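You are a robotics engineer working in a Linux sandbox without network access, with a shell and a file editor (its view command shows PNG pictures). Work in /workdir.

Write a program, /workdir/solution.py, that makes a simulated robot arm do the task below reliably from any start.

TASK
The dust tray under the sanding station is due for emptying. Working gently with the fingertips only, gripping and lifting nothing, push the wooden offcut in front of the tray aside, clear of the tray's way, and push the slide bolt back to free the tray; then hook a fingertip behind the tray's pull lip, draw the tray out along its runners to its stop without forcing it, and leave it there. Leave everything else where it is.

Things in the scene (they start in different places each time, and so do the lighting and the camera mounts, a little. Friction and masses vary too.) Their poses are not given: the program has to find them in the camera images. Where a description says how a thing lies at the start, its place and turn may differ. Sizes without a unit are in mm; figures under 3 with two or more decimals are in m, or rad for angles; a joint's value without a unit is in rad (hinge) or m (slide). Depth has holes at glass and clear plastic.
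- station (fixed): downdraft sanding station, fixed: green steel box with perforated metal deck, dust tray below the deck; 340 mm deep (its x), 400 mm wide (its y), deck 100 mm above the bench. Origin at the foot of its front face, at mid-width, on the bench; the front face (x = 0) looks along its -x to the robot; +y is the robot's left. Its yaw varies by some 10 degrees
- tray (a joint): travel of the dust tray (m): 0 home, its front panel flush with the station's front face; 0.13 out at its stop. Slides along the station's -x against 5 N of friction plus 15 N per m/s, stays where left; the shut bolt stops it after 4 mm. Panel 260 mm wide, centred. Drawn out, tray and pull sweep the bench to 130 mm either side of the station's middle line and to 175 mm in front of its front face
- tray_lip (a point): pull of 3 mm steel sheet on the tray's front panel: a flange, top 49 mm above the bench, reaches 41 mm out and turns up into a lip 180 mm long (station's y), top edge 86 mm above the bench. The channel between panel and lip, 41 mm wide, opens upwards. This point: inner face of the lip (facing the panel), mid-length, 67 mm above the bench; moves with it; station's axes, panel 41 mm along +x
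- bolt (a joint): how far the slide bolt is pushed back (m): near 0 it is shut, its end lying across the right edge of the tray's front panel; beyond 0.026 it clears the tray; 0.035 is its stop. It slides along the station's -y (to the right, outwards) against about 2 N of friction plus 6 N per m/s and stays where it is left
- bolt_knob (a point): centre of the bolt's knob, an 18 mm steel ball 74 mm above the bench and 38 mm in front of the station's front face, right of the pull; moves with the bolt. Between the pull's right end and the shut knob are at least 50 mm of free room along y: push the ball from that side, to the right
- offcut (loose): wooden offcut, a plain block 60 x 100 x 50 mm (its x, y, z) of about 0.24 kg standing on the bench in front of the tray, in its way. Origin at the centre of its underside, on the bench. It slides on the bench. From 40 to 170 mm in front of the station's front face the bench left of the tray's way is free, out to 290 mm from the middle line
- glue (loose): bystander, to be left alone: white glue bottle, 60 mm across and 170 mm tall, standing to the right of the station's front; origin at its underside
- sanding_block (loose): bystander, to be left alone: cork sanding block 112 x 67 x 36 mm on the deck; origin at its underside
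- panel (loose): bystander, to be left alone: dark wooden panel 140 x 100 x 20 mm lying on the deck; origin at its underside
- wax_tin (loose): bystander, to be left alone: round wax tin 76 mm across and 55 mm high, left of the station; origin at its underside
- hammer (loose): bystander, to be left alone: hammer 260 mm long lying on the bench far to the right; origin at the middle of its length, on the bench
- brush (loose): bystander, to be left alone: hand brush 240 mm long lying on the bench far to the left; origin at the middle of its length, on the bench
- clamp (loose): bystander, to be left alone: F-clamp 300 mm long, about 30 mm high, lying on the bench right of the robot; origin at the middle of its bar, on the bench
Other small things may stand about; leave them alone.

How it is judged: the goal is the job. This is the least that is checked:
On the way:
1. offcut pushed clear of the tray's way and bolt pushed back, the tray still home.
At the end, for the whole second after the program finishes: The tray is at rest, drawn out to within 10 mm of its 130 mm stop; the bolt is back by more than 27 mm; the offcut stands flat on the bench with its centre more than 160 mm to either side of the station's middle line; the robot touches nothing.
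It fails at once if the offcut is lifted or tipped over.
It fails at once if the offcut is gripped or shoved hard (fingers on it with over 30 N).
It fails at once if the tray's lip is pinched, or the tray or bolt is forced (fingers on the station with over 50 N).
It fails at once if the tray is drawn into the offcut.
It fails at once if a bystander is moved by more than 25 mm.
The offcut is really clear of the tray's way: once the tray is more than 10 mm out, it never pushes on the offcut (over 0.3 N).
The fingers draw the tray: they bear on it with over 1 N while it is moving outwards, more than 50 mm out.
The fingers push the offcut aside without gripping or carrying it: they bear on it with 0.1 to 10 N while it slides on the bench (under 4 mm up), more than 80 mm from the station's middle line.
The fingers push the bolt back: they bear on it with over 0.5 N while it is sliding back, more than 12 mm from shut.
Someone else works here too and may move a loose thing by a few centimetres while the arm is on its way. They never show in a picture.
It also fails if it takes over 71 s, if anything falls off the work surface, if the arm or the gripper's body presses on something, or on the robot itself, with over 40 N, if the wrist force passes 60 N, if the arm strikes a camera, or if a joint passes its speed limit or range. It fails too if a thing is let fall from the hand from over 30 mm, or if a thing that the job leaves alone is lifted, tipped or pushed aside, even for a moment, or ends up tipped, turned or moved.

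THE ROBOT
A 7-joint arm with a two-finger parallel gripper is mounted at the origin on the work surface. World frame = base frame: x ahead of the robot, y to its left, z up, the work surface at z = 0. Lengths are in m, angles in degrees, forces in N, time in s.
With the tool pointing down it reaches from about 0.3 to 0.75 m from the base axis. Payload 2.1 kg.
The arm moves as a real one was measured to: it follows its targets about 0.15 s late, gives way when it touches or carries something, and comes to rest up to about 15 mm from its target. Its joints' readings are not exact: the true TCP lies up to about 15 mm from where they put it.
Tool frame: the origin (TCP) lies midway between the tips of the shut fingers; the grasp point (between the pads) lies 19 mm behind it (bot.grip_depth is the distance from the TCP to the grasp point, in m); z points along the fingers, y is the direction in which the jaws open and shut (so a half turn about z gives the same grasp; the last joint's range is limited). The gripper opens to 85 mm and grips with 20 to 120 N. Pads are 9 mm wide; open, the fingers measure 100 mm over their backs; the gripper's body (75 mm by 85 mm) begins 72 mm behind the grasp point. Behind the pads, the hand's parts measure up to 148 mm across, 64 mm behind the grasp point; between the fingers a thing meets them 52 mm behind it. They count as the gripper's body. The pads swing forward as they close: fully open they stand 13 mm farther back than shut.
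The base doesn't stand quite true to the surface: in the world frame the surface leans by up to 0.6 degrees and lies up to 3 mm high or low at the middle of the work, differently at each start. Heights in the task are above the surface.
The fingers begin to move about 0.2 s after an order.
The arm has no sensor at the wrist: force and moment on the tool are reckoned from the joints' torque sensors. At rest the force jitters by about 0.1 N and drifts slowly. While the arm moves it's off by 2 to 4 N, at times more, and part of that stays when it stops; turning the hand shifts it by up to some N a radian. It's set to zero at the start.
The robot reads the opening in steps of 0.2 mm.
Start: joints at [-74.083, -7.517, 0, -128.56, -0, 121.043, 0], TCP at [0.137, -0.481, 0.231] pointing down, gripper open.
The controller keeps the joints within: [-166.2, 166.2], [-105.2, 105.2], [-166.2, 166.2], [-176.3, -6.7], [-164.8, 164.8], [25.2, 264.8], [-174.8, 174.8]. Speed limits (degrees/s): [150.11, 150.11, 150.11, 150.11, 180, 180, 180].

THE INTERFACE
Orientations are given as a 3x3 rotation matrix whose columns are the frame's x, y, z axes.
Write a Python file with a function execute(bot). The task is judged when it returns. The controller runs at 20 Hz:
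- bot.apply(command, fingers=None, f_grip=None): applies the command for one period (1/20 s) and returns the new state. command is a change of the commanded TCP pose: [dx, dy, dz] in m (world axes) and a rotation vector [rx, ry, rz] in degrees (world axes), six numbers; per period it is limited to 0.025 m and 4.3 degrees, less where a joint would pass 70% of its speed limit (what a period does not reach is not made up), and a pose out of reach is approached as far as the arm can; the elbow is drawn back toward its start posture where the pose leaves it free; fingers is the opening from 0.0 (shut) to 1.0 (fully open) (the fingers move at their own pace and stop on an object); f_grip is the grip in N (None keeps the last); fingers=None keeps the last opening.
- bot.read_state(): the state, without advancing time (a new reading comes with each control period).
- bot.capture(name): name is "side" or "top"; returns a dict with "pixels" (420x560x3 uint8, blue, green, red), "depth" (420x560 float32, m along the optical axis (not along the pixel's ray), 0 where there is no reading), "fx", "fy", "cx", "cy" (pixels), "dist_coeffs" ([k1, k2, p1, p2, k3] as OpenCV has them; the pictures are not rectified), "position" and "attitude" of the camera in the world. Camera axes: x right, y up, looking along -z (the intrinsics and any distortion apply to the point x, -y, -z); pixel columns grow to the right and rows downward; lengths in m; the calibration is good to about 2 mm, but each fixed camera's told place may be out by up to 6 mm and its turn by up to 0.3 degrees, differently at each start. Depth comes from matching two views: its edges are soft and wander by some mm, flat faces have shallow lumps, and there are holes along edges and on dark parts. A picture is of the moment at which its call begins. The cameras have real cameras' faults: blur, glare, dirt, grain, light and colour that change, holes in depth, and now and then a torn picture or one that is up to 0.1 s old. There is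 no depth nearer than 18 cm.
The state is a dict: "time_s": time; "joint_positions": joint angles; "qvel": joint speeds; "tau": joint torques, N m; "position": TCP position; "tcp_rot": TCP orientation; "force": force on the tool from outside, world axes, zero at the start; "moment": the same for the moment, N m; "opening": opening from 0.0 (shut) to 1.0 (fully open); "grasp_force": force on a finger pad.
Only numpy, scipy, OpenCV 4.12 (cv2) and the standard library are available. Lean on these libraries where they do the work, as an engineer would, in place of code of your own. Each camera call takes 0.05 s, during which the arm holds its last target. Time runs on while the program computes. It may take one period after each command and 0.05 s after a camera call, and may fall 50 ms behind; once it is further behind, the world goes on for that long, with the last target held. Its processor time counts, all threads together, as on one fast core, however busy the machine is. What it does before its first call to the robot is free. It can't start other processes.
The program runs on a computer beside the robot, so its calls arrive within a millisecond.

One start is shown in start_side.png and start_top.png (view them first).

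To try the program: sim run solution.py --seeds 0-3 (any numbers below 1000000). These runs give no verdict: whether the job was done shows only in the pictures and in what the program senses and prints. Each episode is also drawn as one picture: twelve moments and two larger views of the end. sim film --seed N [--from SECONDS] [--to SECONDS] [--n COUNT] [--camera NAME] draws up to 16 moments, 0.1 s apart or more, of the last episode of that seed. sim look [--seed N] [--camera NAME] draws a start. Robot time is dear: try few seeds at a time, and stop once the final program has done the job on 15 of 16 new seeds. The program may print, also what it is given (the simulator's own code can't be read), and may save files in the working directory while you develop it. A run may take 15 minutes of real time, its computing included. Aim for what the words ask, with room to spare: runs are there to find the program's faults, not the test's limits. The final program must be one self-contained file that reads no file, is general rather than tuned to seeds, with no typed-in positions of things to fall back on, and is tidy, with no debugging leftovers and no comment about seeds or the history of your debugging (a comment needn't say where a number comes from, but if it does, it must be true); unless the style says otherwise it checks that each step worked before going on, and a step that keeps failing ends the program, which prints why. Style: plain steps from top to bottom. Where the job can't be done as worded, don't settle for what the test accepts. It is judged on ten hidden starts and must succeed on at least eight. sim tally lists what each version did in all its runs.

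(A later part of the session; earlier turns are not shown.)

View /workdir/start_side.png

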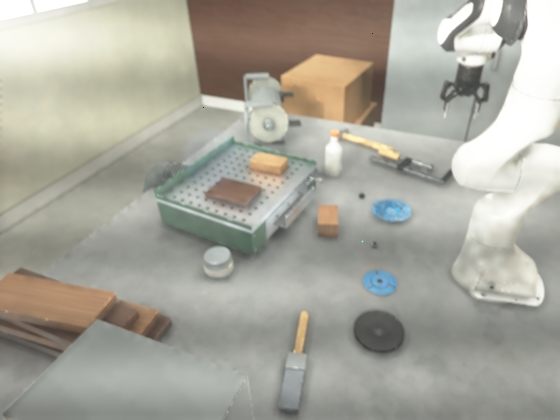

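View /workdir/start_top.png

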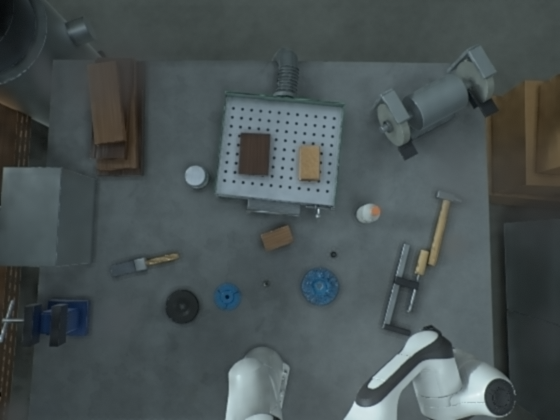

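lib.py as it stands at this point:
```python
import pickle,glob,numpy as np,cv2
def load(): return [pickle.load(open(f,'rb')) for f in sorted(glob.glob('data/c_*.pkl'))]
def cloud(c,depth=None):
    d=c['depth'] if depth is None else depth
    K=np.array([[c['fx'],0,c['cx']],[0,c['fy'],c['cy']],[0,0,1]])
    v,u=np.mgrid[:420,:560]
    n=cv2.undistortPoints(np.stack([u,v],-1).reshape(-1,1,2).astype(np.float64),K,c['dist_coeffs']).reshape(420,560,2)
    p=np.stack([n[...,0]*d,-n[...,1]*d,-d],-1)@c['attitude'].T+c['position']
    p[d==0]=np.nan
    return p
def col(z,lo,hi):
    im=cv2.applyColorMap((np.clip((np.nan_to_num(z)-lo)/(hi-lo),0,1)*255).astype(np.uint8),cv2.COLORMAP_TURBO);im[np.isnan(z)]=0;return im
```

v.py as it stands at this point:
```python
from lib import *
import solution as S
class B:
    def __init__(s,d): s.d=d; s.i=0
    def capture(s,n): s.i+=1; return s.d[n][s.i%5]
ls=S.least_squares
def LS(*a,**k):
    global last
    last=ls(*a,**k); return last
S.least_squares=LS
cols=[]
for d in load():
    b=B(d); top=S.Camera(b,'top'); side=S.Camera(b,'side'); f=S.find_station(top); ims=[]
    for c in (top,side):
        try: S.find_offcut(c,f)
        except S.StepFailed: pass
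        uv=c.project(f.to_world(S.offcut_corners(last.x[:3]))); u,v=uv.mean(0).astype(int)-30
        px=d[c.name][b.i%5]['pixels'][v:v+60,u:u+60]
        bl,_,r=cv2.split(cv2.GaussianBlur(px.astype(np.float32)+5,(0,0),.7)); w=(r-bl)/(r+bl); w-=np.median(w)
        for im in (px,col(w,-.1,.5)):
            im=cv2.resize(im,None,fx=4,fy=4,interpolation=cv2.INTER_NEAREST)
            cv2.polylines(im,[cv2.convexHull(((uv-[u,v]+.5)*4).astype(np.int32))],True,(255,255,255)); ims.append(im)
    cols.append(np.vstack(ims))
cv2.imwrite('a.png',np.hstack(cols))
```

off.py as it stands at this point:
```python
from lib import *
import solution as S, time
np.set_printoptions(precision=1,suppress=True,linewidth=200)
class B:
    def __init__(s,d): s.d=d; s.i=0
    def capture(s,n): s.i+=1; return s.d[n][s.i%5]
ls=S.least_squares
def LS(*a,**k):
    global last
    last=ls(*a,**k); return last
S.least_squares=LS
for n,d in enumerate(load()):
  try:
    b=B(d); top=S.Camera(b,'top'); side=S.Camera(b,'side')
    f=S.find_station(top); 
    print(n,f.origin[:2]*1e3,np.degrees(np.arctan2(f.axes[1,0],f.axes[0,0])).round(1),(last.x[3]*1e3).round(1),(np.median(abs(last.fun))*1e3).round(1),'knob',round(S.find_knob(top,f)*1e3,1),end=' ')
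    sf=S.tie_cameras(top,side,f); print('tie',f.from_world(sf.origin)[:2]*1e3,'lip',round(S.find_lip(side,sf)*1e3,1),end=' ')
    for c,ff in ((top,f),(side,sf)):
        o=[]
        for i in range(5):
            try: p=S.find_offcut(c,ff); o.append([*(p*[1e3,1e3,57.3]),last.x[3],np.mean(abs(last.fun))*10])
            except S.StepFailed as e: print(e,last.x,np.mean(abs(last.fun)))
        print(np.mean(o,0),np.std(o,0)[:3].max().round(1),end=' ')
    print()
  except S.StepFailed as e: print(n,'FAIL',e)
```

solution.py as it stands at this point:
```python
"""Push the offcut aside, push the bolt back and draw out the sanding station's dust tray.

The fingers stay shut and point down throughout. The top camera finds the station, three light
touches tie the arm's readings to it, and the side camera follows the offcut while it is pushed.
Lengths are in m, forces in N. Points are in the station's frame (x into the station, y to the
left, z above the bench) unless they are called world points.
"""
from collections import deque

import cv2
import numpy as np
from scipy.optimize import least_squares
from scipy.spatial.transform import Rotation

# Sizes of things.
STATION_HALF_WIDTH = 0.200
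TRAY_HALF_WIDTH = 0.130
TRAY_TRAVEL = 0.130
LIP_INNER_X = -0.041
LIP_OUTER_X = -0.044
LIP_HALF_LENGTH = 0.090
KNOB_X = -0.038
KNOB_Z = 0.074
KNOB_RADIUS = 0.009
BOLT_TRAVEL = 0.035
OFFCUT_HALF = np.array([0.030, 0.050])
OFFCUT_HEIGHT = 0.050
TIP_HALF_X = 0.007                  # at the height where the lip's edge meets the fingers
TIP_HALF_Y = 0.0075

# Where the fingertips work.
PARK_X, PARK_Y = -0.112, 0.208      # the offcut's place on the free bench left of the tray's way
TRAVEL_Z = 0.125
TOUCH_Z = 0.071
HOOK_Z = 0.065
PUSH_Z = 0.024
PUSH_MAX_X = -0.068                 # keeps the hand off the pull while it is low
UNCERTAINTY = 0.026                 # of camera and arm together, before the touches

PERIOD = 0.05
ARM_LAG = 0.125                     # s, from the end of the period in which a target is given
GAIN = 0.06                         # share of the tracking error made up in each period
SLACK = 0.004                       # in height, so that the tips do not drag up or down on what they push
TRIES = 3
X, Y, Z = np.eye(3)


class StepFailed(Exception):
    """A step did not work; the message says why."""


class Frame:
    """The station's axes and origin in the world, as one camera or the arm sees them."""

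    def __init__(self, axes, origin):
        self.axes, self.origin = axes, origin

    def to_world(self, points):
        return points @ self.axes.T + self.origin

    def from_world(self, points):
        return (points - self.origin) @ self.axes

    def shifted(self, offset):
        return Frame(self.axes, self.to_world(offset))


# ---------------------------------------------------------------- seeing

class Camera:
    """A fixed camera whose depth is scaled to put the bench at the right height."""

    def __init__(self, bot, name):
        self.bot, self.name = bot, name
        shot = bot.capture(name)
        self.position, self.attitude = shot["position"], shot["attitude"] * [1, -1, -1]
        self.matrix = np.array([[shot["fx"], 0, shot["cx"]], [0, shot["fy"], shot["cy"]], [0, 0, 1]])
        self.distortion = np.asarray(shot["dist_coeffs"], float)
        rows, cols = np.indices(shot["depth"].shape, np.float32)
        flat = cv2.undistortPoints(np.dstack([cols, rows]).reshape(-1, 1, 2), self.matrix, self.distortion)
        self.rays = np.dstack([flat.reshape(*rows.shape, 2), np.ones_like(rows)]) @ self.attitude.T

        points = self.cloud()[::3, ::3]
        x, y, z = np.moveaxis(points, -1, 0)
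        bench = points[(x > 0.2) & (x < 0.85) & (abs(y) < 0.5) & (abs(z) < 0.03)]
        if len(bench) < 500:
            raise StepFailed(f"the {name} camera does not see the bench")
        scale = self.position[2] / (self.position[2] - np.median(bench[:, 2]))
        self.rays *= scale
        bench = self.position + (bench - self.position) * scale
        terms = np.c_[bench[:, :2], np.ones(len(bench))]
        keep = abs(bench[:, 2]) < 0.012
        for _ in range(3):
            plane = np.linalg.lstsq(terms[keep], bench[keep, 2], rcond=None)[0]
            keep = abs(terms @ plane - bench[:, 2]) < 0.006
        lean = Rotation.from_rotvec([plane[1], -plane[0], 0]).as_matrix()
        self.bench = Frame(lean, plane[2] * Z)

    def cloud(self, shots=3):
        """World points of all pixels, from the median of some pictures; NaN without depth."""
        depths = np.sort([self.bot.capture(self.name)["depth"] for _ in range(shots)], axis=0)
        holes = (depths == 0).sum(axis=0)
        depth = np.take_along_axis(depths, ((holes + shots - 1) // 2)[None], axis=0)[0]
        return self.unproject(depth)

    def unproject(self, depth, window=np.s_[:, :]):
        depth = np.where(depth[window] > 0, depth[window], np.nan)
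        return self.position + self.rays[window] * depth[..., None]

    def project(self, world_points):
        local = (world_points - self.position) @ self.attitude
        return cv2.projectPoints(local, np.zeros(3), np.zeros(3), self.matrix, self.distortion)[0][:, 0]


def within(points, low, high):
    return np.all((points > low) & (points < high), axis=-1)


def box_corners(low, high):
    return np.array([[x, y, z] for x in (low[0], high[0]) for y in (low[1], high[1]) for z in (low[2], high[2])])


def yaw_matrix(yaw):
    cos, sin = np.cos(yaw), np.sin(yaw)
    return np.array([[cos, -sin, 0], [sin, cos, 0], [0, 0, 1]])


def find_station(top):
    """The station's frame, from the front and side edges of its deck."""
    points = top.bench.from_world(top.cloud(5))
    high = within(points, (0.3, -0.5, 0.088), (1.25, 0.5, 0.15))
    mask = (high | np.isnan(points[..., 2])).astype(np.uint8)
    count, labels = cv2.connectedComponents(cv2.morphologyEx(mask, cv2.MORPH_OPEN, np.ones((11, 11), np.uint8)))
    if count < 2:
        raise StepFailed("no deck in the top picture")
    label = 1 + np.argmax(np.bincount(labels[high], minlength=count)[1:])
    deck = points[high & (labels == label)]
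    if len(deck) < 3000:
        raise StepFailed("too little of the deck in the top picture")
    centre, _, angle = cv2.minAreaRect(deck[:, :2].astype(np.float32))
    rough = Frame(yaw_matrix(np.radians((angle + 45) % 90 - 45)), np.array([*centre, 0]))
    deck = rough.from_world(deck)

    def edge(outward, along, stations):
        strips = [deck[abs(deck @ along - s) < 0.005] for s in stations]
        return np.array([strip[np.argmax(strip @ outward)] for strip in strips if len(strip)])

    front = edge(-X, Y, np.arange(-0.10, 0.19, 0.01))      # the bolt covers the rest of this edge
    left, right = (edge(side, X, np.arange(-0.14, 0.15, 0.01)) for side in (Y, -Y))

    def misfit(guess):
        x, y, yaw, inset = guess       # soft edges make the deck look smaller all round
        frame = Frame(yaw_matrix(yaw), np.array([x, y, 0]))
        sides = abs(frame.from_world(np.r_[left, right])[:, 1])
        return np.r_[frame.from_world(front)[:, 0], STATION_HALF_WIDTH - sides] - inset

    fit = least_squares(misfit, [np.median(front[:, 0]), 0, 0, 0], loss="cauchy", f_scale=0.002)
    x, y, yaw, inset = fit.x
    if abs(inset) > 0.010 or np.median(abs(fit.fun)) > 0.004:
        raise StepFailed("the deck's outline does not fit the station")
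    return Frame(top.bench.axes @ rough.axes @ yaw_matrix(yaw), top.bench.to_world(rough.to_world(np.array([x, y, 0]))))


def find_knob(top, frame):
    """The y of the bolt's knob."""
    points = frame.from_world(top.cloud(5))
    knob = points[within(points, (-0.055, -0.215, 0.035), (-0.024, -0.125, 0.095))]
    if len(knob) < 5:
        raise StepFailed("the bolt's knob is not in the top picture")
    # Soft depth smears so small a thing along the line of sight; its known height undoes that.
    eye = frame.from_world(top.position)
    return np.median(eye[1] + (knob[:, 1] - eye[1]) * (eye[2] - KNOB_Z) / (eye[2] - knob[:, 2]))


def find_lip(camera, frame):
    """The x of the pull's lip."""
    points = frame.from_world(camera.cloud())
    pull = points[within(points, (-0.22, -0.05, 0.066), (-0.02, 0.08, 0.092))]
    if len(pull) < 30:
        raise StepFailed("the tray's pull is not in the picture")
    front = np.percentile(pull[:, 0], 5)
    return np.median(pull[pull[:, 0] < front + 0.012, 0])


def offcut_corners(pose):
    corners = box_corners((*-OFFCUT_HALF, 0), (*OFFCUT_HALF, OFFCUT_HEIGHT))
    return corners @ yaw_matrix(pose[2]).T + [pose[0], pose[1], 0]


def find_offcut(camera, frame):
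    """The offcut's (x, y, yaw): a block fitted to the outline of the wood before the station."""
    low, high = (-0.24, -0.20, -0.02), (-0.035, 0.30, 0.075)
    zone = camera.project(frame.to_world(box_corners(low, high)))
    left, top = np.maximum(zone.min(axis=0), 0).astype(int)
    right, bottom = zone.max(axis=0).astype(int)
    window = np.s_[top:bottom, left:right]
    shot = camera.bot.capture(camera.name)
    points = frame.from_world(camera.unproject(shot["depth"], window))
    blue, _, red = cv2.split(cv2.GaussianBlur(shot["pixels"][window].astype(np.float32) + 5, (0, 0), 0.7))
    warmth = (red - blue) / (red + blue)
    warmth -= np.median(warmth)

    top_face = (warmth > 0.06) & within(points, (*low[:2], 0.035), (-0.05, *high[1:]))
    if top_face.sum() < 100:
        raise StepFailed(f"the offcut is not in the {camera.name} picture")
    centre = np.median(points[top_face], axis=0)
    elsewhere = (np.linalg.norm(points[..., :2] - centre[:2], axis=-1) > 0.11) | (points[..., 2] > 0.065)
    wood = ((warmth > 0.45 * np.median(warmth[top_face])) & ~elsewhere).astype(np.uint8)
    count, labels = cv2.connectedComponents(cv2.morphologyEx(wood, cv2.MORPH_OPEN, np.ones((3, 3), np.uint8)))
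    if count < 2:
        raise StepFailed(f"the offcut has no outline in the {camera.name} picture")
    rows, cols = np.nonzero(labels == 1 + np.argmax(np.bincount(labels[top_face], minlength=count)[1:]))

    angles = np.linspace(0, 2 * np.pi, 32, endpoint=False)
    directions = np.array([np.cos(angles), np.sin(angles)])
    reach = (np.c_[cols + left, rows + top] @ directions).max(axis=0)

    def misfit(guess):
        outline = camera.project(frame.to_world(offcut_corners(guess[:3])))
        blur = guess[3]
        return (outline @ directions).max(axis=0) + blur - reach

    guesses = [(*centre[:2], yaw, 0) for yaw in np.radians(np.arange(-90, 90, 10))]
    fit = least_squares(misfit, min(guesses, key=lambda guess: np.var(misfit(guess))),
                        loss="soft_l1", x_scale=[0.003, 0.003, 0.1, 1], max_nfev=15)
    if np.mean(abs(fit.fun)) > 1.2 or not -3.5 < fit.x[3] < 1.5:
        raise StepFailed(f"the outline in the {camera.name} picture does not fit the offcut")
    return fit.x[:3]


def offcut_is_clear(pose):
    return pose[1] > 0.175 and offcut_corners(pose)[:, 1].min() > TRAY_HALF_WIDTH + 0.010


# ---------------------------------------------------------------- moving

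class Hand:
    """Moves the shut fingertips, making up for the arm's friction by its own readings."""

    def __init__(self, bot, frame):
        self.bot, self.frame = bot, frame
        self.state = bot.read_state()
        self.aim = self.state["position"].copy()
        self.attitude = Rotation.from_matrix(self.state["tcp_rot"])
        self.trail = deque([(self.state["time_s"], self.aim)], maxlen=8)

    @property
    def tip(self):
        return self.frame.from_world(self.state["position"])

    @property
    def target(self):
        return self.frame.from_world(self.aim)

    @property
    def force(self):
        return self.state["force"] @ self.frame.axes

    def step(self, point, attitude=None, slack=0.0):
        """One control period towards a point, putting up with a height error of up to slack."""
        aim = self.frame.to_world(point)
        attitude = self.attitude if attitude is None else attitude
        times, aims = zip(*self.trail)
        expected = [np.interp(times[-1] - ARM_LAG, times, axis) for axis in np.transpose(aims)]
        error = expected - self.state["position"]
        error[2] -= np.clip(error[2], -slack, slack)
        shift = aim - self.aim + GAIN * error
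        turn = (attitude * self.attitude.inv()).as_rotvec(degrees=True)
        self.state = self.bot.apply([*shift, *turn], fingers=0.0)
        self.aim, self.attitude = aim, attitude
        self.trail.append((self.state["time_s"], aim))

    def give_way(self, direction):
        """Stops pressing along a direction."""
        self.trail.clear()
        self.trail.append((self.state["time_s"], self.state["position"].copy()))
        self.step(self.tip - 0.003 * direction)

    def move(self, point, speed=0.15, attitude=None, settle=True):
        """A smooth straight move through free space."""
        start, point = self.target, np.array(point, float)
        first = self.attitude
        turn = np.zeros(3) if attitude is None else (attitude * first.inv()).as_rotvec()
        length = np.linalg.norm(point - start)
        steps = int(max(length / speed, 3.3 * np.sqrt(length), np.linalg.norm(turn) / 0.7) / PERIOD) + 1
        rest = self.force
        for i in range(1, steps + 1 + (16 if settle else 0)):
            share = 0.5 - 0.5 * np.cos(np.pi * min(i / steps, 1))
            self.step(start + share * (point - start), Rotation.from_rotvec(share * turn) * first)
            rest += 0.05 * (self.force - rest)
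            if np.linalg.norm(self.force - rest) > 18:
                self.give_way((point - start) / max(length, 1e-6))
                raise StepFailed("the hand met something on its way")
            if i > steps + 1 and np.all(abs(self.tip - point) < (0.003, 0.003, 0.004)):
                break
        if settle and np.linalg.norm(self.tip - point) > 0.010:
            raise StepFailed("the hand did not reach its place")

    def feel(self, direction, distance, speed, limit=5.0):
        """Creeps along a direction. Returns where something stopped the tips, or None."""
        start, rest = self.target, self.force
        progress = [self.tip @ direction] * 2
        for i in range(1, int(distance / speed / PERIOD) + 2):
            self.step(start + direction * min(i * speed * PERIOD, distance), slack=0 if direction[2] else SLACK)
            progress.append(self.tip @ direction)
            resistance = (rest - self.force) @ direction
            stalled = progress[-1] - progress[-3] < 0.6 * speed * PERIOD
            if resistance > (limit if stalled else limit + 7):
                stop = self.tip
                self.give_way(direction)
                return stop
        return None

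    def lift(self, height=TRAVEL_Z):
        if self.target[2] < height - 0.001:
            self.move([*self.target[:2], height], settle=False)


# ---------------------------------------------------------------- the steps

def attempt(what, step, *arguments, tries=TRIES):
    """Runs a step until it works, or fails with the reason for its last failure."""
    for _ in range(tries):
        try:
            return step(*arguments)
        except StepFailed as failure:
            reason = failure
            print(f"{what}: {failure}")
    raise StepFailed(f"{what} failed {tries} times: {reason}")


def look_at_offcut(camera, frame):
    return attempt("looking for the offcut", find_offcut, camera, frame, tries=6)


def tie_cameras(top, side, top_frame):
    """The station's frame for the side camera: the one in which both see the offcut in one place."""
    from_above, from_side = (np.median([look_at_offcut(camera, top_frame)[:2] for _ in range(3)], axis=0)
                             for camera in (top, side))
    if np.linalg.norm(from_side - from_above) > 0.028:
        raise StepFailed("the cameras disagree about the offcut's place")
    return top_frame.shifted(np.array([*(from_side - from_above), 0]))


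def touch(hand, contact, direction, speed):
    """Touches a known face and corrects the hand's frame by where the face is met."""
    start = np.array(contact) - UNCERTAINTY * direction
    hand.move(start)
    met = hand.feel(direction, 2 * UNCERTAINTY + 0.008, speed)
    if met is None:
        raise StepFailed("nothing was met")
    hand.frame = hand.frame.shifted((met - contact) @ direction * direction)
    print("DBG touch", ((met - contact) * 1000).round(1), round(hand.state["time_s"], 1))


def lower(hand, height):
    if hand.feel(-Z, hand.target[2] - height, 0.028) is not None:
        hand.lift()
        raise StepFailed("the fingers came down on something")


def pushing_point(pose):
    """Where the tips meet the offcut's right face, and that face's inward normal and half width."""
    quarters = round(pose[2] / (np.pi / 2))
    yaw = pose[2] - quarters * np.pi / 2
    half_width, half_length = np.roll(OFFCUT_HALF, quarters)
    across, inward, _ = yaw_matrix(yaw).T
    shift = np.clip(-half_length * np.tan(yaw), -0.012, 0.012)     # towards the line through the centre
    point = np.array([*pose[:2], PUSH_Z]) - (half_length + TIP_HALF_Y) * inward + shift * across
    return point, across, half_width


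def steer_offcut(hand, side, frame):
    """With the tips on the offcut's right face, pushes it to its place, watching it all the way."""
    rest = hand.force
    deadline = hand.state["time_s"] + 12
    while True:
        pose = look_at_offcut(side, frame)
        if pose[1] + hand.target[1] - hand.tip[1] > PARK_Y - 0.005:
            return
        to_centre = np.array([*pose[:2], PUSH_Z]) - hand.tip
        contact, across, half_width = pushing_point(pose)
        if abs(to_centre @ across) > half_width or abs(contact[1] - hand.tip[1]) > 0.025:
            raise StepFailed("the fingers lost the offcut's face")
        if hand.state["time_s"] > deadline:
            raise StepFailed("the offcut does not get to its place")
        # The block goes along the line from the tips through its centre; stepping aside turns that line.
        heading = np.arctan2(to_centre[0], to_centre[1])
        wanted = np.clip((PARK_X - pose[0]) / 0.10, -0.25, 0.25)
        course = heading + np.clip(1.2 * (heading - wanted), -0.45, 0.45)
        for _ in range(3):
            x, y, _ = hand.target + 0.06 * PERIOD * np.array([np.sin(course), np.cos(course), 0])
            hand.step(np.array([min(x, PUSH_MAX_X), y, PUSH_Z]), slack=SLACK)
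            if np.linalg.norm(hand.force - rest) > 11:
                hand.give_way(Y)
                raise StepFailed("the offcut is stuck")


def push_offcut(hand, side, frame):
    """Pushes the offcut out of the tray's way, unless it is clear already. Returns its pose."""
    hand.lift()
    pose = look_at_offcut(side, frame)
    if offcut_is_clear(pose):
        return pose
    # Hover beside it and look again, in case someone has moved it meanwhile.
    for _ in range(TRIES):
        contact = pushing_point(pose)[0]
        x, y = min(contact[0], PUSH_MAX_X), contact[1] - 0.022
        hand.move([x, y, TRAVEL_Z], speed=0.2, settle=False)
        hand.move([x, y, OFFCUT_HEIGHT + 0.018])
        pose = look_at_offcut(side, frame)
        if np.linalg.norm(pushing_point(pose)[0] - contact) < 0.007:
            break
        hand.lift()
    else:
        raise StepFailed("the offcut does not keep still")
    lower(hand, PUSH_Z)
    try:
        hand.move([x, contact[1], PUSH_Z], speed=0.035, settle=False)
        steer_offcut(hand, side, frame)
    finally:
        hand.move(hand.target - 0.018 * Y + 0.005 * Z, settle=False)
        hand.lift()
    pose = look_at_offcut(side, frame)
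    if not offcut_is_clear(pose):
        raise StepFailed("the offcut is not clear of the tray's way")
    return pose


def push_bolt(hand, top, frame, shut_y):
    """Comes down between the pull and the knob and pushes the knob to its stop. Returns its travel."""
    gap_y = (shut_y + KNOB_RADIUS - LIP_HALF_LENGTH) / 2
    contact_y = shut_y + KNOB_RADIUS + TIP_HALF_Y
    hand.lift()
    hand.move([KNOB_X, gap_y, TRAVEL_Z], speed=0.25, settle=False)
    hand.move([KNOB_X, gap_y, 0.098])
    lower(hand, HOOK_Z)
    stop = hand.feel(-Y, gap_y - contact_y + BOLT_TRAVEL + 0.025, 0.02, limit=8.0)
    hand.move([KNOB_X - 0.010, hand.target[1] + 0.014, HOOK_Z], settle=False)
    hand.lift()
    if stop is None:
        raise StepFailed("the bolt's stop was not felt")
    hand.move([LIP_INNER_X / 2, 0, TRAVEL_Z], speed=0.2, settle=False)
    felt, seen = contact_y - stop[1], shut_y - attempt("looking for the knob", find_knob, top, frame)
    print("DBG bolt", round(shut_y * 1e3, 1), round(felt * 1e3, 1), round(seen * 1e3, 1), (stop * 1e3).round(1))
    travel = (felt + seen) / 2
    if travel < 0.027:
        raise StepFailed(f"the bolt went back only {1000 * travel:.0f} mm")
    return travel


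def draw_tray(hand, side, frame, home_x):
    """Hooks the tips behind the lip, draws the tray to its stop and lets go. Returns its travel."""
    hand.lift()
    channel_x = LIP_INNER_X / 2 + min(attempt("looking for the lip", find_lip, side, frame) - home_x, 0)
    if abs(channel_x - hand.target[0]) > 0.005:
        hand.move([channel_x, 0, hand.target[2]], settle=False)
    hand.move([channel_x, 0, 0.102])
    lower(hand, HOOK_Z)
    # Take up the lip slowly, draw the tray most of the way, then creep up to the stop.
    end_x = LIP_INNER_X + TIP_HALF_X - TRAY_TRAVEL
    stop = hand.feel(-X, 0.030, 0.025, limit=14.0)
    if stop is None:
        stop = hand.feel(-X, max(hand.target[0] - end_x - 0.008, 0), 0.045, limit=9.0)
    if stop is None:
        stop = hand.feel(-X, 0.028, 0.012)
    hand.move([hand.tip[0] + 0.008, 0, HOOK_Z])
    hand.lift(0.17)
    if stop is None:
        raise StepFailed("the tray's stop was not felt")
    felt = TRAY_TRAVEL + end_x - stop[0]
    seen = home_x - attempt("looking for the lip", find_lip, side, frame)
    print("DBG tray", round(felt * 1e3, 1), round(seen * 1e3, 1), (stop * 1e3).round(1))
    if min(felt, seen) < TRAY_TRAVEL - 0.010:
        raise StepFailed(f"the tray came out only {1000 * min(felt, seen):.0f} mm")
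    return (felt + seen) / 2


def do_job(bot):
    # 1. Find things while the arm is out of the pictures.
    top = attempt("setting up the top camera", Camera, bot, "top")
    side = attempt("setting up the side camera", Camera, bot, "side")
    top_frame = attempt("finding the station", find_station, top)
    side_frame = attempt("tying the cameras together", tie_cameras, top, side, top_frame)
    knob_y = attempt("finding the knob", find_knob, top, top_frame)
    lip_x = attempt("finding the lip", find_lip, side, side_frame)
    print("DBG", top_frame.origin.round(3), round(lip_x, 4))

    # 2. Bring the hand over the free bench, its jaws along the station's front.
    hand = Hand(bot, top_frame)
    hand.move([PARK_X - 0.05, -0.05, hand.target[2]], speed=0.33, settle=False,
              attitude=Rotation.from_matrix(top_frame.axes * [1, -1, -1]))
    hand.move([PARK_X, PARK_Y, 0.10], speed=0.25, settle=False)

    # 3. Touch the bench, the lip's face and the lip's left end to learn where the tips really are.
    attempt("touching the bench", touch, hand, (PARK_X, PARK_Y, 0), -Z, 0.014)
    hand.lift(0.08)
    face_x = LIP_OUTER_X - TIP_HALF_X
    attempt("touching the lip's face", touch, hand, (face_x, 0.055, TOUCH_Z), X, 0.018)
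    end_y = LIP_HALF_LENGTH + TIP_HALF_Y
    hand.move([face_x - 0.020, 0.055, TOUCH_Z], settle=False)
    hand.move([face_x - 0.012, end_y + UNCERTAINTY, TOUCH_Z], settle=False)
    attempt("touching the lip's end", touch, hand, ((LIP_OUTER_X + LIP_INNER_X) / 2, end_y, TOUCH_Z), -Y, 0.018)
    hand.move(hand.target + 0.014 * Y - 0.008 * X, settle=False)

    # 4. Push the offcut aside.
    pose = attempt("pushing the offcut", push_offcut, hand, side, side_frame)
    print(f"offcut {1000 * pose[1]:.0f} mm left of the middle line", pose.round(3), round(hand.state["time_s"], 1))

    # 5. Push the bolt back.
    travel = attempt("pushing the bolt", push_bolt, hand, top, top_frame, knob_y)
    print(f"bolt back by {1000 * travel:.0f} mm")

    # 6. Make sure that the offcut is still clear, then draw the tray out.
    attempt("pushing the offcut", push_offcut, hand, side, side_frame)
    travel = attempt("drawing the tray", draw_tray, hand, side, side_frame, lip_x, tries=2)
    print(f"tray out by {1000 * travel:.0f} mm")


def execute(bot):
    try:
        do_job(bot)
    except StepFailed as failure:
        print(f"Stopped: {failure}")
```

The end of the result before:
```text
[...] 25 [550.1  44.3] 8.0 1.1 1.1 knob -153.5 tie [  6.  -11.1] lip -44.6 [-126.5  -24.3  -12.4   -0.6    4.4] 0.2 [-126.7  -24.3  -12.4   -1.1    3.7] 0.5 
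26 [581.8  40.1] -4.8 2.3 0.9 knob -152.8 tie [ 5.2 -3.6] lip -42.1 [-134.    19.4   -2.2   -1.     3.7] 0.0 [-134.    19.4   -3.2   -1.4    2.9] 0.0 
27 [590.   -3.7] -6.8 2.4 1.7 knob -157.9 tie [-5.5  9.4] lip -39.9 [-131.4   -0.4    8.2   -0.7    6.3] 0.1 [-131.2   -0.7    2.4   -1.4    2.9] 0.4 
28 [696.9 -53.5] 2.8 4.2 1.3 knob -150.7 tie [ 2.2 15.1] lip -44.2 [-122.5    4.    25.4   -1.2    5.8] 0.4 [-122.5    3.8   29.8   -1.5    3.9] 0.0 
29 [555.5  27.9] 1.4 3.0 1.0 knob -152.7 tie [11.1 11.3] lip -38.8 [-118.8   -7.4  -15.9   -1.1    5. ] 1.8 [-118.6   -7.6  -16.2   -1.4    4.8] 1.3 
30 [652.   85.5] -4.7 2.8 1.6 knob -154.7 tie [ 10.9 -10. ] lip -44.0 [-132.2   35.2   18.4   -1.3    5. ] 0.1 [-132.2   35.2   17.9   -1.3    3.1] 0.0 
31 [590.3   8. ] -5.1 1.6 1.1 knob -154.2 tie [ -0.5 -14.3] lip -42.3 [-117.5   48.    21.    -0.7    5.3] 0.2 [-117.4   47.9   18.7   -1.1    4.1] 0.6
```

```bash
cd /workdir; cat > v.py <<'E'
from lib import *
import solution as S
np.set_printoptions(precision=1,suppress=True,linewidth=200)
class B:
    def __init__(s,d): s.d=d; s.i=0
    def capture(s,n): s.i+=1; return s.d[n][s.i%5]
R=[];ims=[]
for n,d in enumerate(load()):
    b=B(d); top=S.Camera(b,'top'); side=S.Camera(b,'side'); f=S.find_station(top)
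    if n==18:
        print(S.find_offcut(top,f)*1e3,S.find_offcut(side,f)*1e3,S.find_lip(side,f)*1e3,top.bench.origin,side.bench.origin)
    p=f.from_world(top.cloud(5)); eye=f.from_world(top.position)
    q=p[S.within(p,(-.040,-.118,.028),(-.012,.118,.09))]
    y=eye[1]+(q[:,1]-eye[1])*(eye[2]-.049)/(eye[2]-q[:,2])
    lo,hi=np.percentile(y,[3,97]); R.append([(lo+hi)/2,hi-lo,S.find_knob(top,f)])
    c=d['top'][0]
    r,cc=np.mgrid[:90,:480]; W=f.to_world(np.stack([(20-r.ravel())/1e3,(240-cc.ravel())/1e3,np.full(r.size,.078)],1))
    uv=top.project(W).reshape(90,480,2).astype(np.float32)
    im=cv2.remap(np.median([x['pixels'] for x in d['top']],0).astype(np.uint8),uv[...,0],uv[...,1],cv2.INTER_CUBIC)
    m=(lo+hi)/2*1e3
    for yy in (m+90,m-90): cv2.line(im,(int(240-yy),70),(int(240-yy),90),(0,0,255))
    cv2.line(im,(int(240-R[-1][2]*1e3),72),(int(240-R[-1][2]*1e3),90),(0,255,0))
    cv2.line(im,(110,63),(140,63),(0,255,255)); cv2.line(im,(400,58),(430,58),(0,255,255))
    ims.append(im)
R=np.array(R)*1e3; print(R.T); print(R.mean(0),R.std(0),(R[:,2]-R[:,0]).mean(),(R[:,2]-R[:,0]).std(),R[:,2]-R[:,0])
cv2.imwrite('a.png',np.vstack([np.hstack(ims[i:i+4]) for i in range(0,32,4)]))
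E
python3 v.py
```

View /workdir/a.png

```text
Traceback (most recent call last):
  File "/workdir/v.py", line 11, in <module>
    print(S.find_offcut(top,f)*1e3,S.find_offcut(side,f)*1e3,S.find_lip(side,f)*1e3,top.bench.origin,side.bench.origin)
                                                             ~~~~~~~~~~^^^^^^^^
  File "/workdir/solution.py", line 180, in find_lip
    raise StepFailed("the tray's pull is not in the picture")
solution.StepFailed: the tray's pull is not in the picture
```

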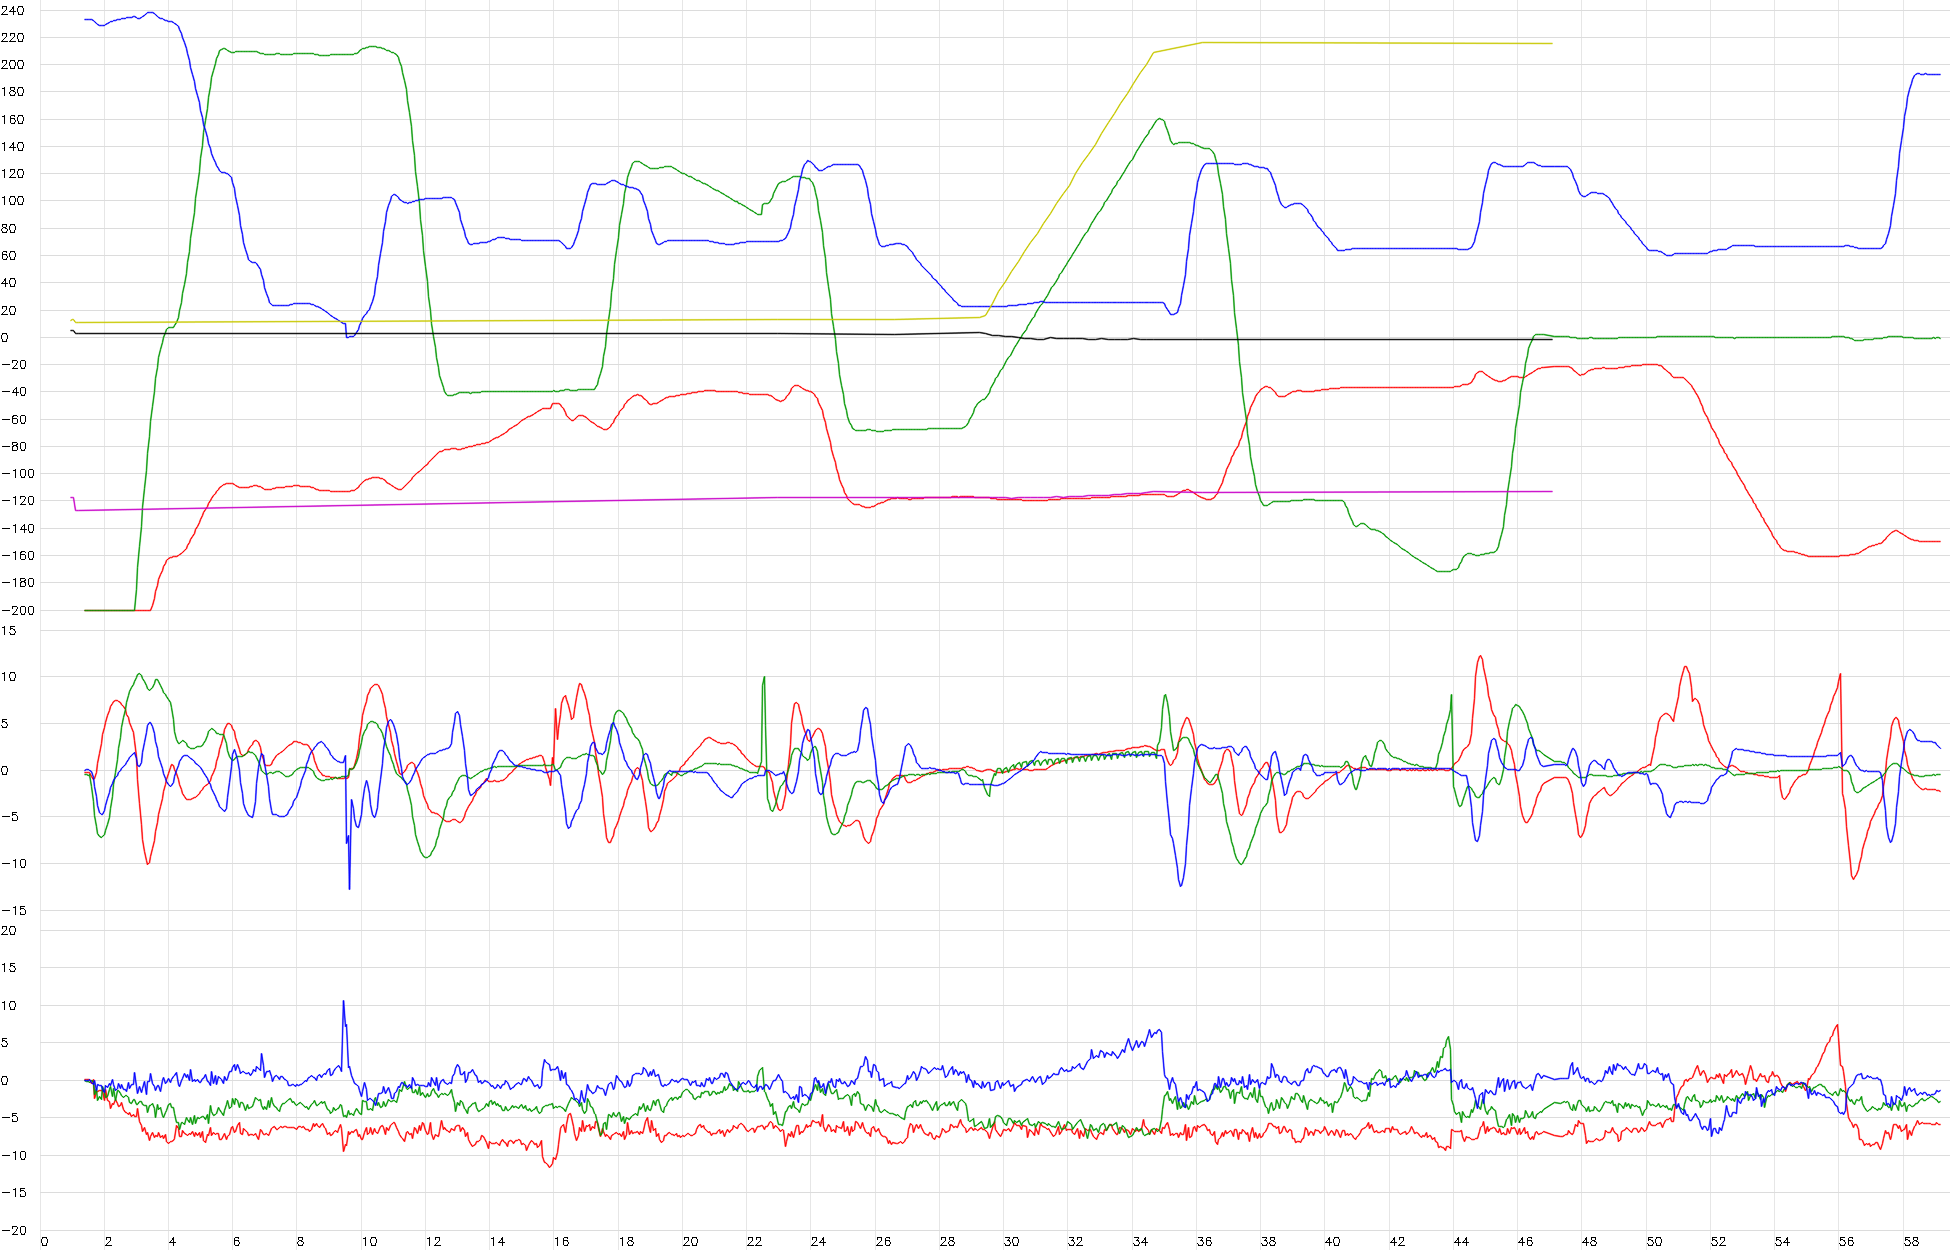

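```bash
cd /workdir; sed -i 's/S.find_lip(side,f)\*1e3,//' v.py; cat >> v.py <<'E'
d=load()[18]; b=B(d); top=S.Camera(b,'top'); side=S.Camera(b,'side'); f=S.find_station(top)
o=[]
for c in (top,side):
    p=f.from_world(c.cloud()); px=d[c.name][0]['pixels'].copy()
    for u in c.project(f.to_world(np.array([[0,.2,.1],[0,-.2,.1],[0,.2,0],[-.044,.09,.086],[-.044,-.09,.086]]))): cv2.circle(px,tuple(u.astype(int)),1,(0,0,255),-1)
    o.append(np.hstack([px,col(p[...,2],-.02,.13)]))
cv2.imwrite('b.png',cv2.resize(np.vstack(o),None,fx=1.6,fy=1.6))
E
python3 v.py
```

View /workdir/a.png

View /workdir/b.png

```text
[-111.5  -60.7 -310.4] [ -87.8  -77.  -409.3] [-0. -0. -0.] [-0. -0. -0.]
[[   1.1   -2.2   -4.6   -5.2   -1.5   -1.8    3.6   -1.4    0.1   -2.3   -1.3    0.7   -2.4   -0.9   -1.9    1.3    1.    -3.4   -6.8    0.9   -2.     0.1   -4.    -1.5   -1.9   -2.4   -2.7   -4.2
     4.1   -2.6   -2.2    0.3]
 [ 170.   166.   167.8  170.2  169.7  167.   171.1  171.9  169.4  169.   169.7  173.   169.1  168.3  168.2  167.4  172.2  177.   167.1  174.8  169.9  168.9  173.4  175.3  170.7  175.3  173.2  173.6
   171.1  166.8  167.4  175.5]
 [-152.1 -159.8 -158.8 -161.7 -151.2 -158.6 -151.  -153.  -151.9 -157.2 -154.8 -147.8 -157.4 -153.5 -153.2 -154.5 -152.1 -158.3 -155.6 -151.7 -151.8 -155.6 -149.  -154.  -154.1 -153.5 -152.8 -157.9
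  -150.7 -152.7 -154.7 -154.2]]
[  -1.4  170.6 -154.2] [2.3 2.9 3.1] -152.78006851473756 2.702987025815813 [-153.2 -157.6 -154.2 -156.5 -149.7 -156.7 -154.6 -151.6 -152.  -154.8 -153.6 -148.5 -155.1 -152.6 -151.3 -155.8 -153.1 -154.8 -148.8 -152.6 -149.7 -155.7 -145.  -152.6 -152.2 -151.1 -150.1 -153.6
 -154.8 -150.1 -152.5 -154.5]
```

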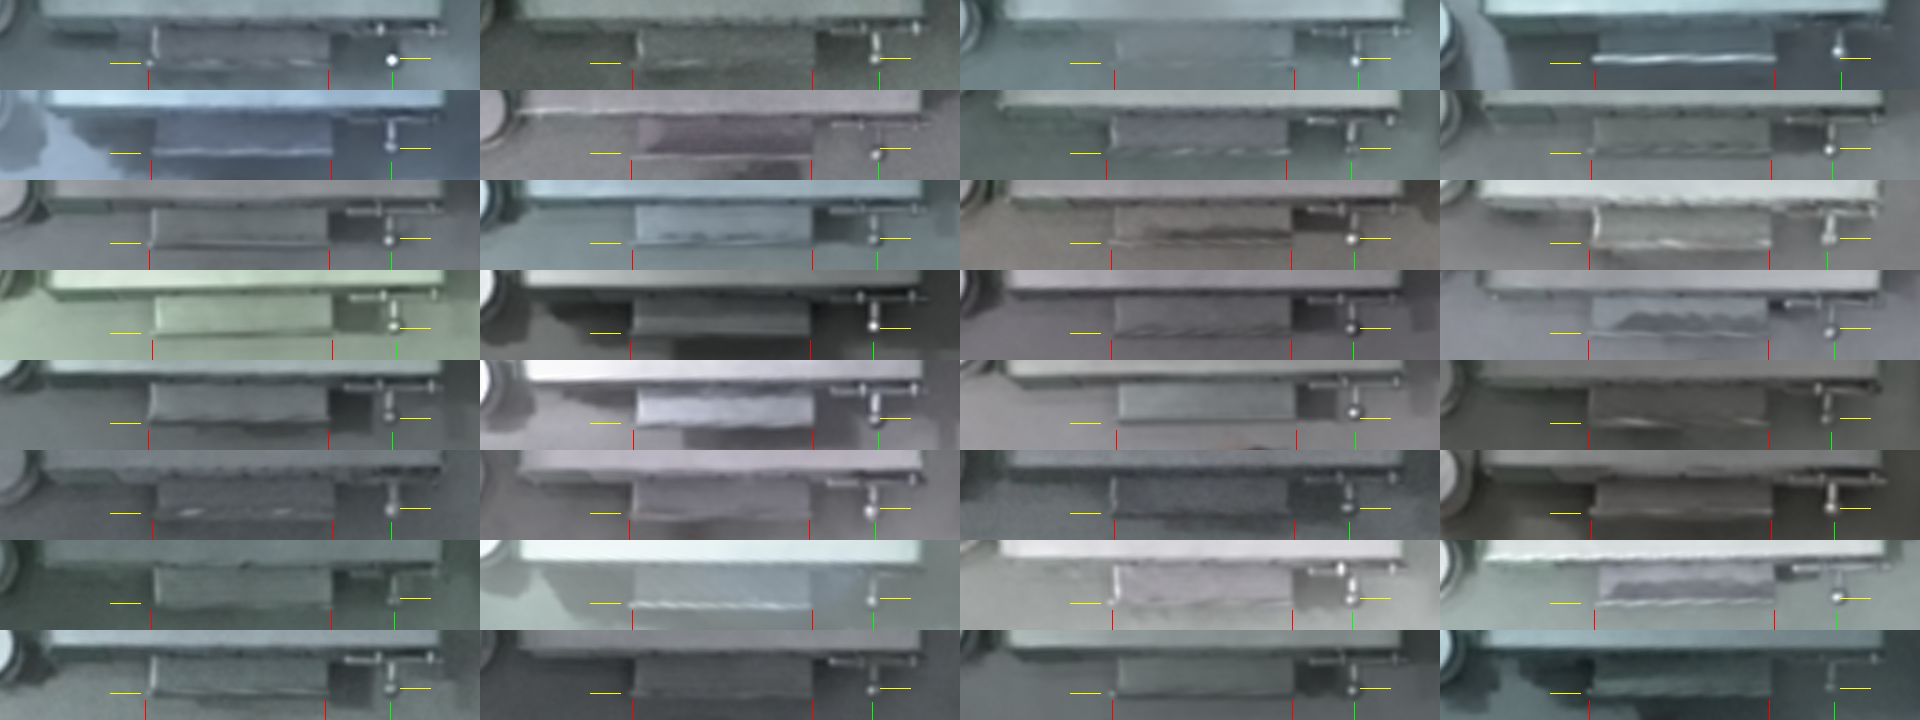

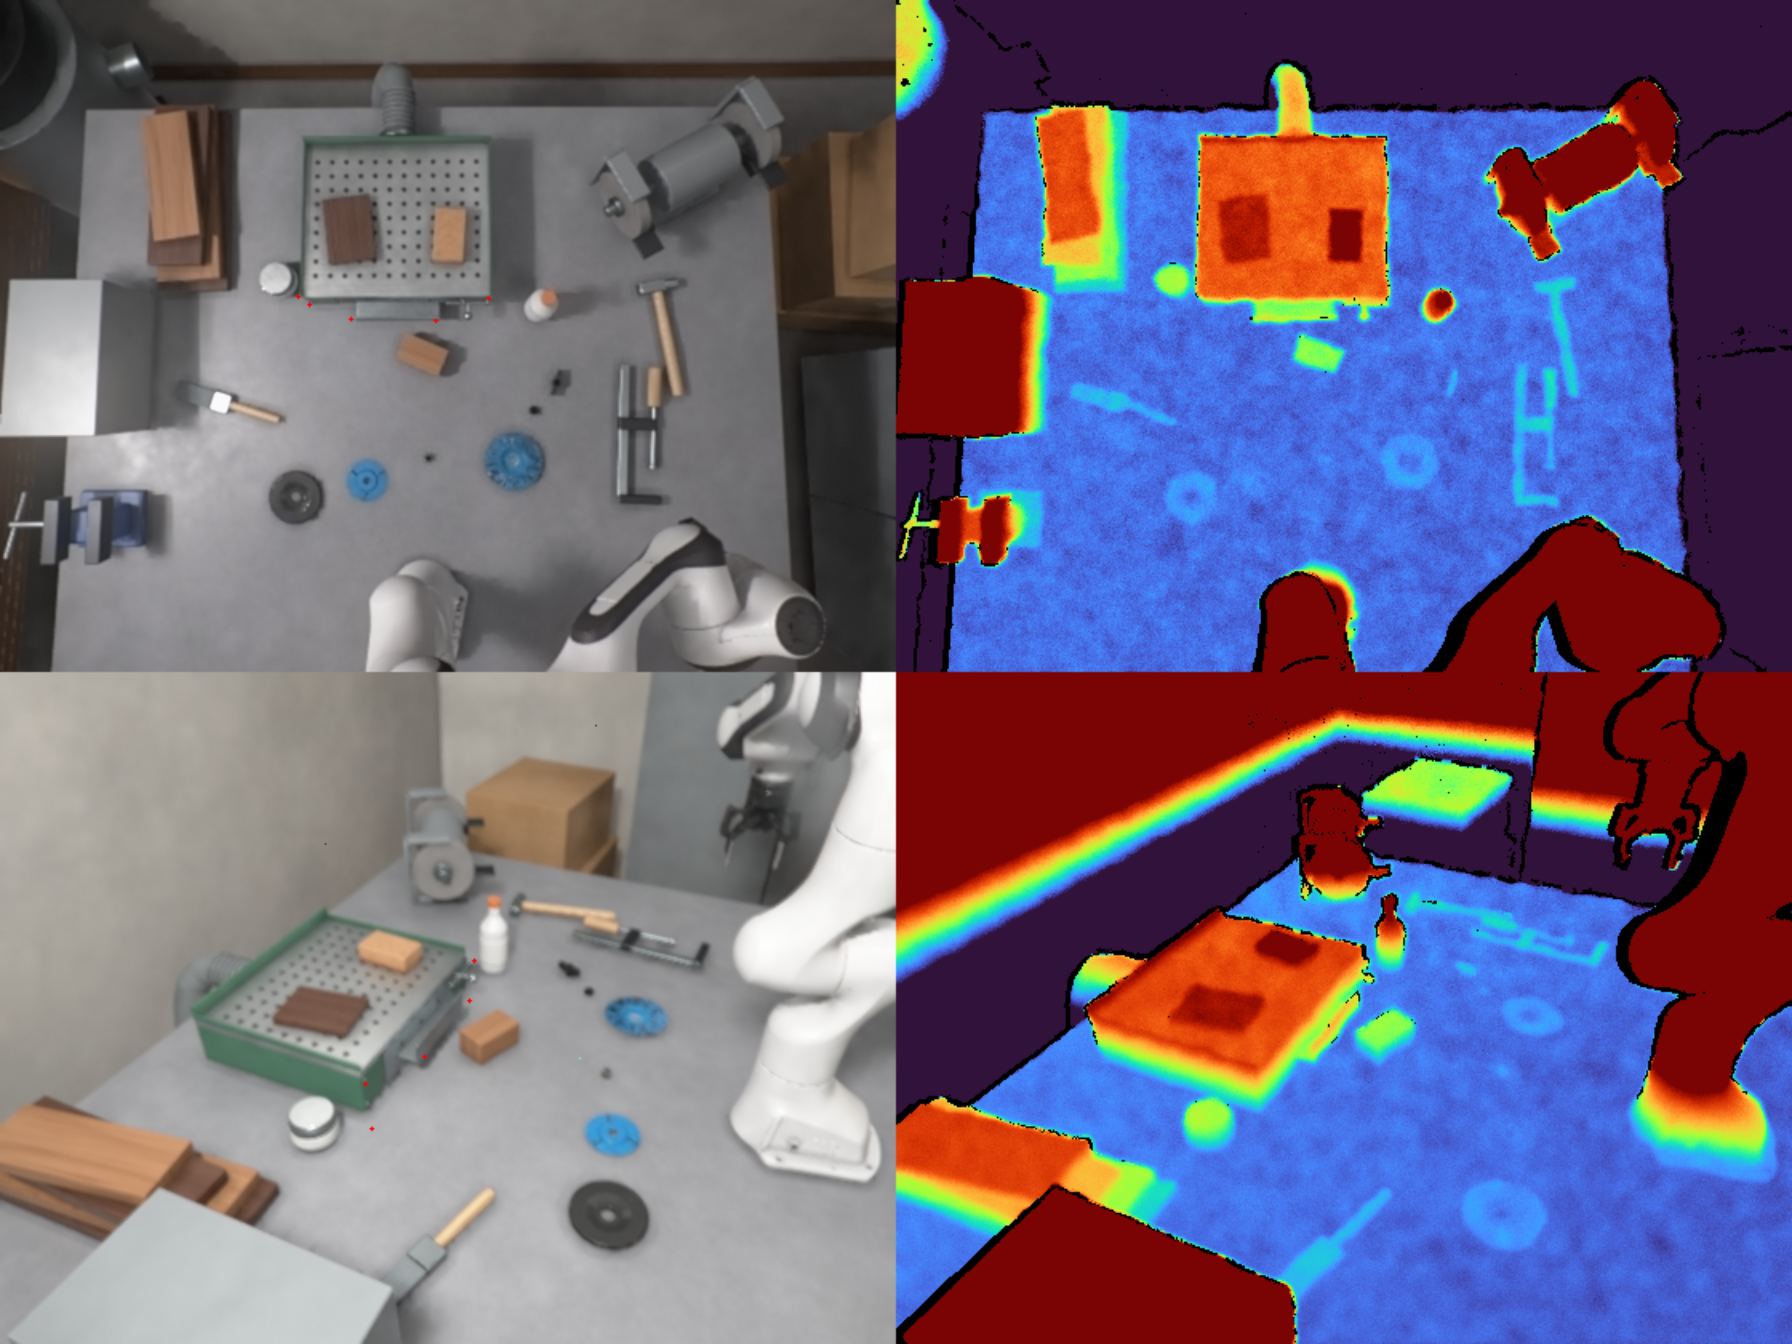

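```bash
cd /workdir; python3 - <<'E'
s=open('solution.py').read()
a=s.index("    from_above, from_side = (np"); b=s.index("def touch(")
s=s[:a]+'''    side_frame = Frame(side.bench.axes @ top.bench.axes.T @ top_frame.axes,
                       side.bench.to_world(top.bench.from_world(top_frame.origin)))
    from_above = np.median([look_at_offcut(top, top_frame) for _ in range(3)], axis=0)
    from_side = np.median([look_at_offcut(side, side_frame) for _ in range(3)], axis=0)
    offset = (from_side - from_above) * [1, 1, 0]
    if np.linalg.norm(offset) > 0.045:
        raise StepFailed("the cameras disagree about the offcut's place")
    return side_frame.shifted(offset)


'''+s[b:]
s=s.replace("UNCERTAINTY = 0.026 ","UNCERTAINTY = 0.028 ").replace("2 * UNCERTAINTY + 0.008","2 * UNCERTAINTY + 0.010")
open('solution.py','w').write(s)
E
OMP_NUM_THREADS=1 python3 off.py | cut -c1-150 | sed -n '1,32p' | awk '{print}' | grep -E "FAIL|^1[0-9] " ; cat solution.py tail.py > dev.py; sim run dev.py --seeds 1-4
```

```text
10 [606.5  -2.2] 6.2 3.2 1.5 knob -154.8 tie [ 3.9 14.9] lip -37.2 [-125.2  -52.1    6.7   -0.7    5.2] 1.9 [-124.9  -51.9    4.6   -1.4    3.4] 0.3 
11 [628.7  61.4] 7.2 3.7 1.4 knob -147.8 tie [-4.3 -3.9] lip -43.7 [-115.6   28.   -13.1   -1.5    5. ] 0.3 [-115.4   28.   -13.4   -1.5    3.1] 0.6 
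12 [611.3  -1.8] -0.8 4.3 1.1 knob -157.4 tie [-11.  -14.2] lip -40.3 [-130.2   39.6    7.6   -0.8    4.9] 0.1 [-130.1   39.5    6.4   -1.     3.3] 0.
13 [657.4 -30.2] -1.0 4.8 1.0 knob -153.5 tie [7.  1.8] lip -43.7 [-132.6  -22.9   -9.1   -1.     5.5] 0.0 [-132.6  -22.8  -12.1   -1.3    3.3] 0.1 
14 [615.7   0.5] -6.4 2.6 1.2 knob -153.2 tie [ 2.4 -0.1] lip -43.3 [-119.5   25.5    8.6   -1.     4.5] 1.1 [-119.5   25.1    8.    -1.1    3.3] 0.9 
15 [574.  -62.5] 4.4 2.5 1.4 knob -154.5 tie [ 0.8 15. ] lip -44.1 [-134.1  -10.6  -18.7   -1.2    5.2] 0.3 [-134.3  -10.4  -21.1   -1.5    3.1] 0.1 
16 [676.5 -75.6] -2.3 4.0 1.3 knob -152.1 tie [7.6 5.8] lip -37.7 [-131.2   -2.3   -2.8   -1.1    4.6] 0.0 [-131.2   -2.5   -3.4   -1.4    2.9] 0.3 
17 [570.2  64.6] -3.1 1.7 1.4 knob -158.3 tie [ 1.  18.4] lip -47.9 [-134.1  -46.8    1.1   -1.1    4.2] 0.3 [-134.2  -46.8    2.8   -1.5    2.8] 0.0 
18 [615.2  58.7] -0.7 4.9 0.9 knob -155.6 tie [ 23.2 -14.9] lip -37.3 [-111.5  -60.7  -17.7   -0.8    5.6] 0.1 [-111.5  -60.7  -23.8   -1.1    2.7] 0.
19 [619.2 -67.3] 5.8 3.9 1.7 knob -151.7 tie [9.2 1.2] lip -38.9 [-123.3    8.2  -14.6   -1.1    4.9] 0.1 [-123.3    8.2  -16.    -1.4    2.9] 0.4 
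seed 1: ran (53.75 s)
  peaks (forces smoothed over 0.04 s; joint_speed as a share of its limit): {'wrist_N': 14.85, 'joint_speed': 0.2}
  printed:
    DBG [ 0.705 -0.007 -0.003] -0.0421
    DBG touch [-2.3 -1.2  7.5] 9.3
    DBG touch [13.6 -0.1  0.4] 15.1
    DBG touch [ -0.5 -16.7  -3.8] 19.9
    offcut 211 mm left of the middle line [-0.166  0.211 -0.325] 32.6
    DBG bolt -161.1 26.8 28.1 [ -37.5 -171.4   65. ]
    bolt back by 27 mm
    DBG tray 128.0 129.0 [-162.    -0.6   62.7]
    tray out by 128 mm
    log 18744035
seed 2: ran (53.1 s)
  peaks (forces smoothed over 0.04 s; joint_speed as a share of its limit): {'wrist_N': 13.27, 'joint_speed': 0.23}
  printed:
    DBG [0.663 0.055 0.001] -0.0439
    DBG touch [-2.  -1.5  7.1] 9.3
    DBG touch [0.5 0.4 3.4] 14.1
    DBG touch [-0.5 -8.5 -3.7] 18.2
    offcut 213 mm left of the middle line [-0.165  0.213 -0.27 ] 32.0
    DBG bolt -158.4 29.6 29.8 [ -37.4 -171.6   64.6]
    bolt back by 30 mm
    DBG tray 129.3 128.4 [-163.3   -0.9   63.2]
    tray out by 129 mm
    log 18745234
seed 3: ran (53.4 s)
  peaks (forces smoothed over 0.04 s; joint_speed as a share of its limit): {'wrist_N': 14.41, 'joint_speed': 0.22}
  printed:
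    DBG [0.681 0.042 0.001] -0.0429
    DBG touch [-1.9 -0.7  5.6] 9.4
    DBG touch [6.1 0.1 0.5] 14.6
    DBG touch [ 3. -0. -5.] 18.6
    offcut 210 mm left of the middle line [-0.115  0.21   0.042] 32.0
    DBG bolt -154.2 33.9 31.1 [ -37.2 -171.6   64.6]
    bolt back by 32 mm
    DBG tray 129.3 127.6 [-163.3   -0.    63. ]
    tray out by 128 mm
    log 18739999
seed 4: ran (51.65 s)
  peaks (forces smoothed over 0.04 s; joint_speed as a share of its limit): {'wrist_N': 13.63, 'joint_speed': 0.2}
  printed:
    DBG [ 0.624 -0.078 -0.002] -0.0422
    DBG touch [-1.6 -1.  10.3] 8.8
    DBG touch [11.   0.2  0.2] 14.6
    DBG touch [ 1.7 -2.6 -4.4] 18.7
    offcut 217 mm left of the middle line [-0.126  0.217  0.013] 30.4
    DBG bolt -151.9 36.4 32.0 [ -37.6 -171.8   64.6]
    bolt back by 34 mm
    DBG tray 128.7 130.4 [-162.7   -0.4   63.2]
    tray out by 130 mm
    log 18724148
seed 1 drawn, picture: /workdir/pics/film_42_1.png
seed 2 drawn, picture: /workdir/pics/film_42_2.png
seed 3 drawn, picture: /workdir/pics/film_42_3.png
seed 4 drawn, picture: /workdir/pics/film_42_4.png
4 run
```

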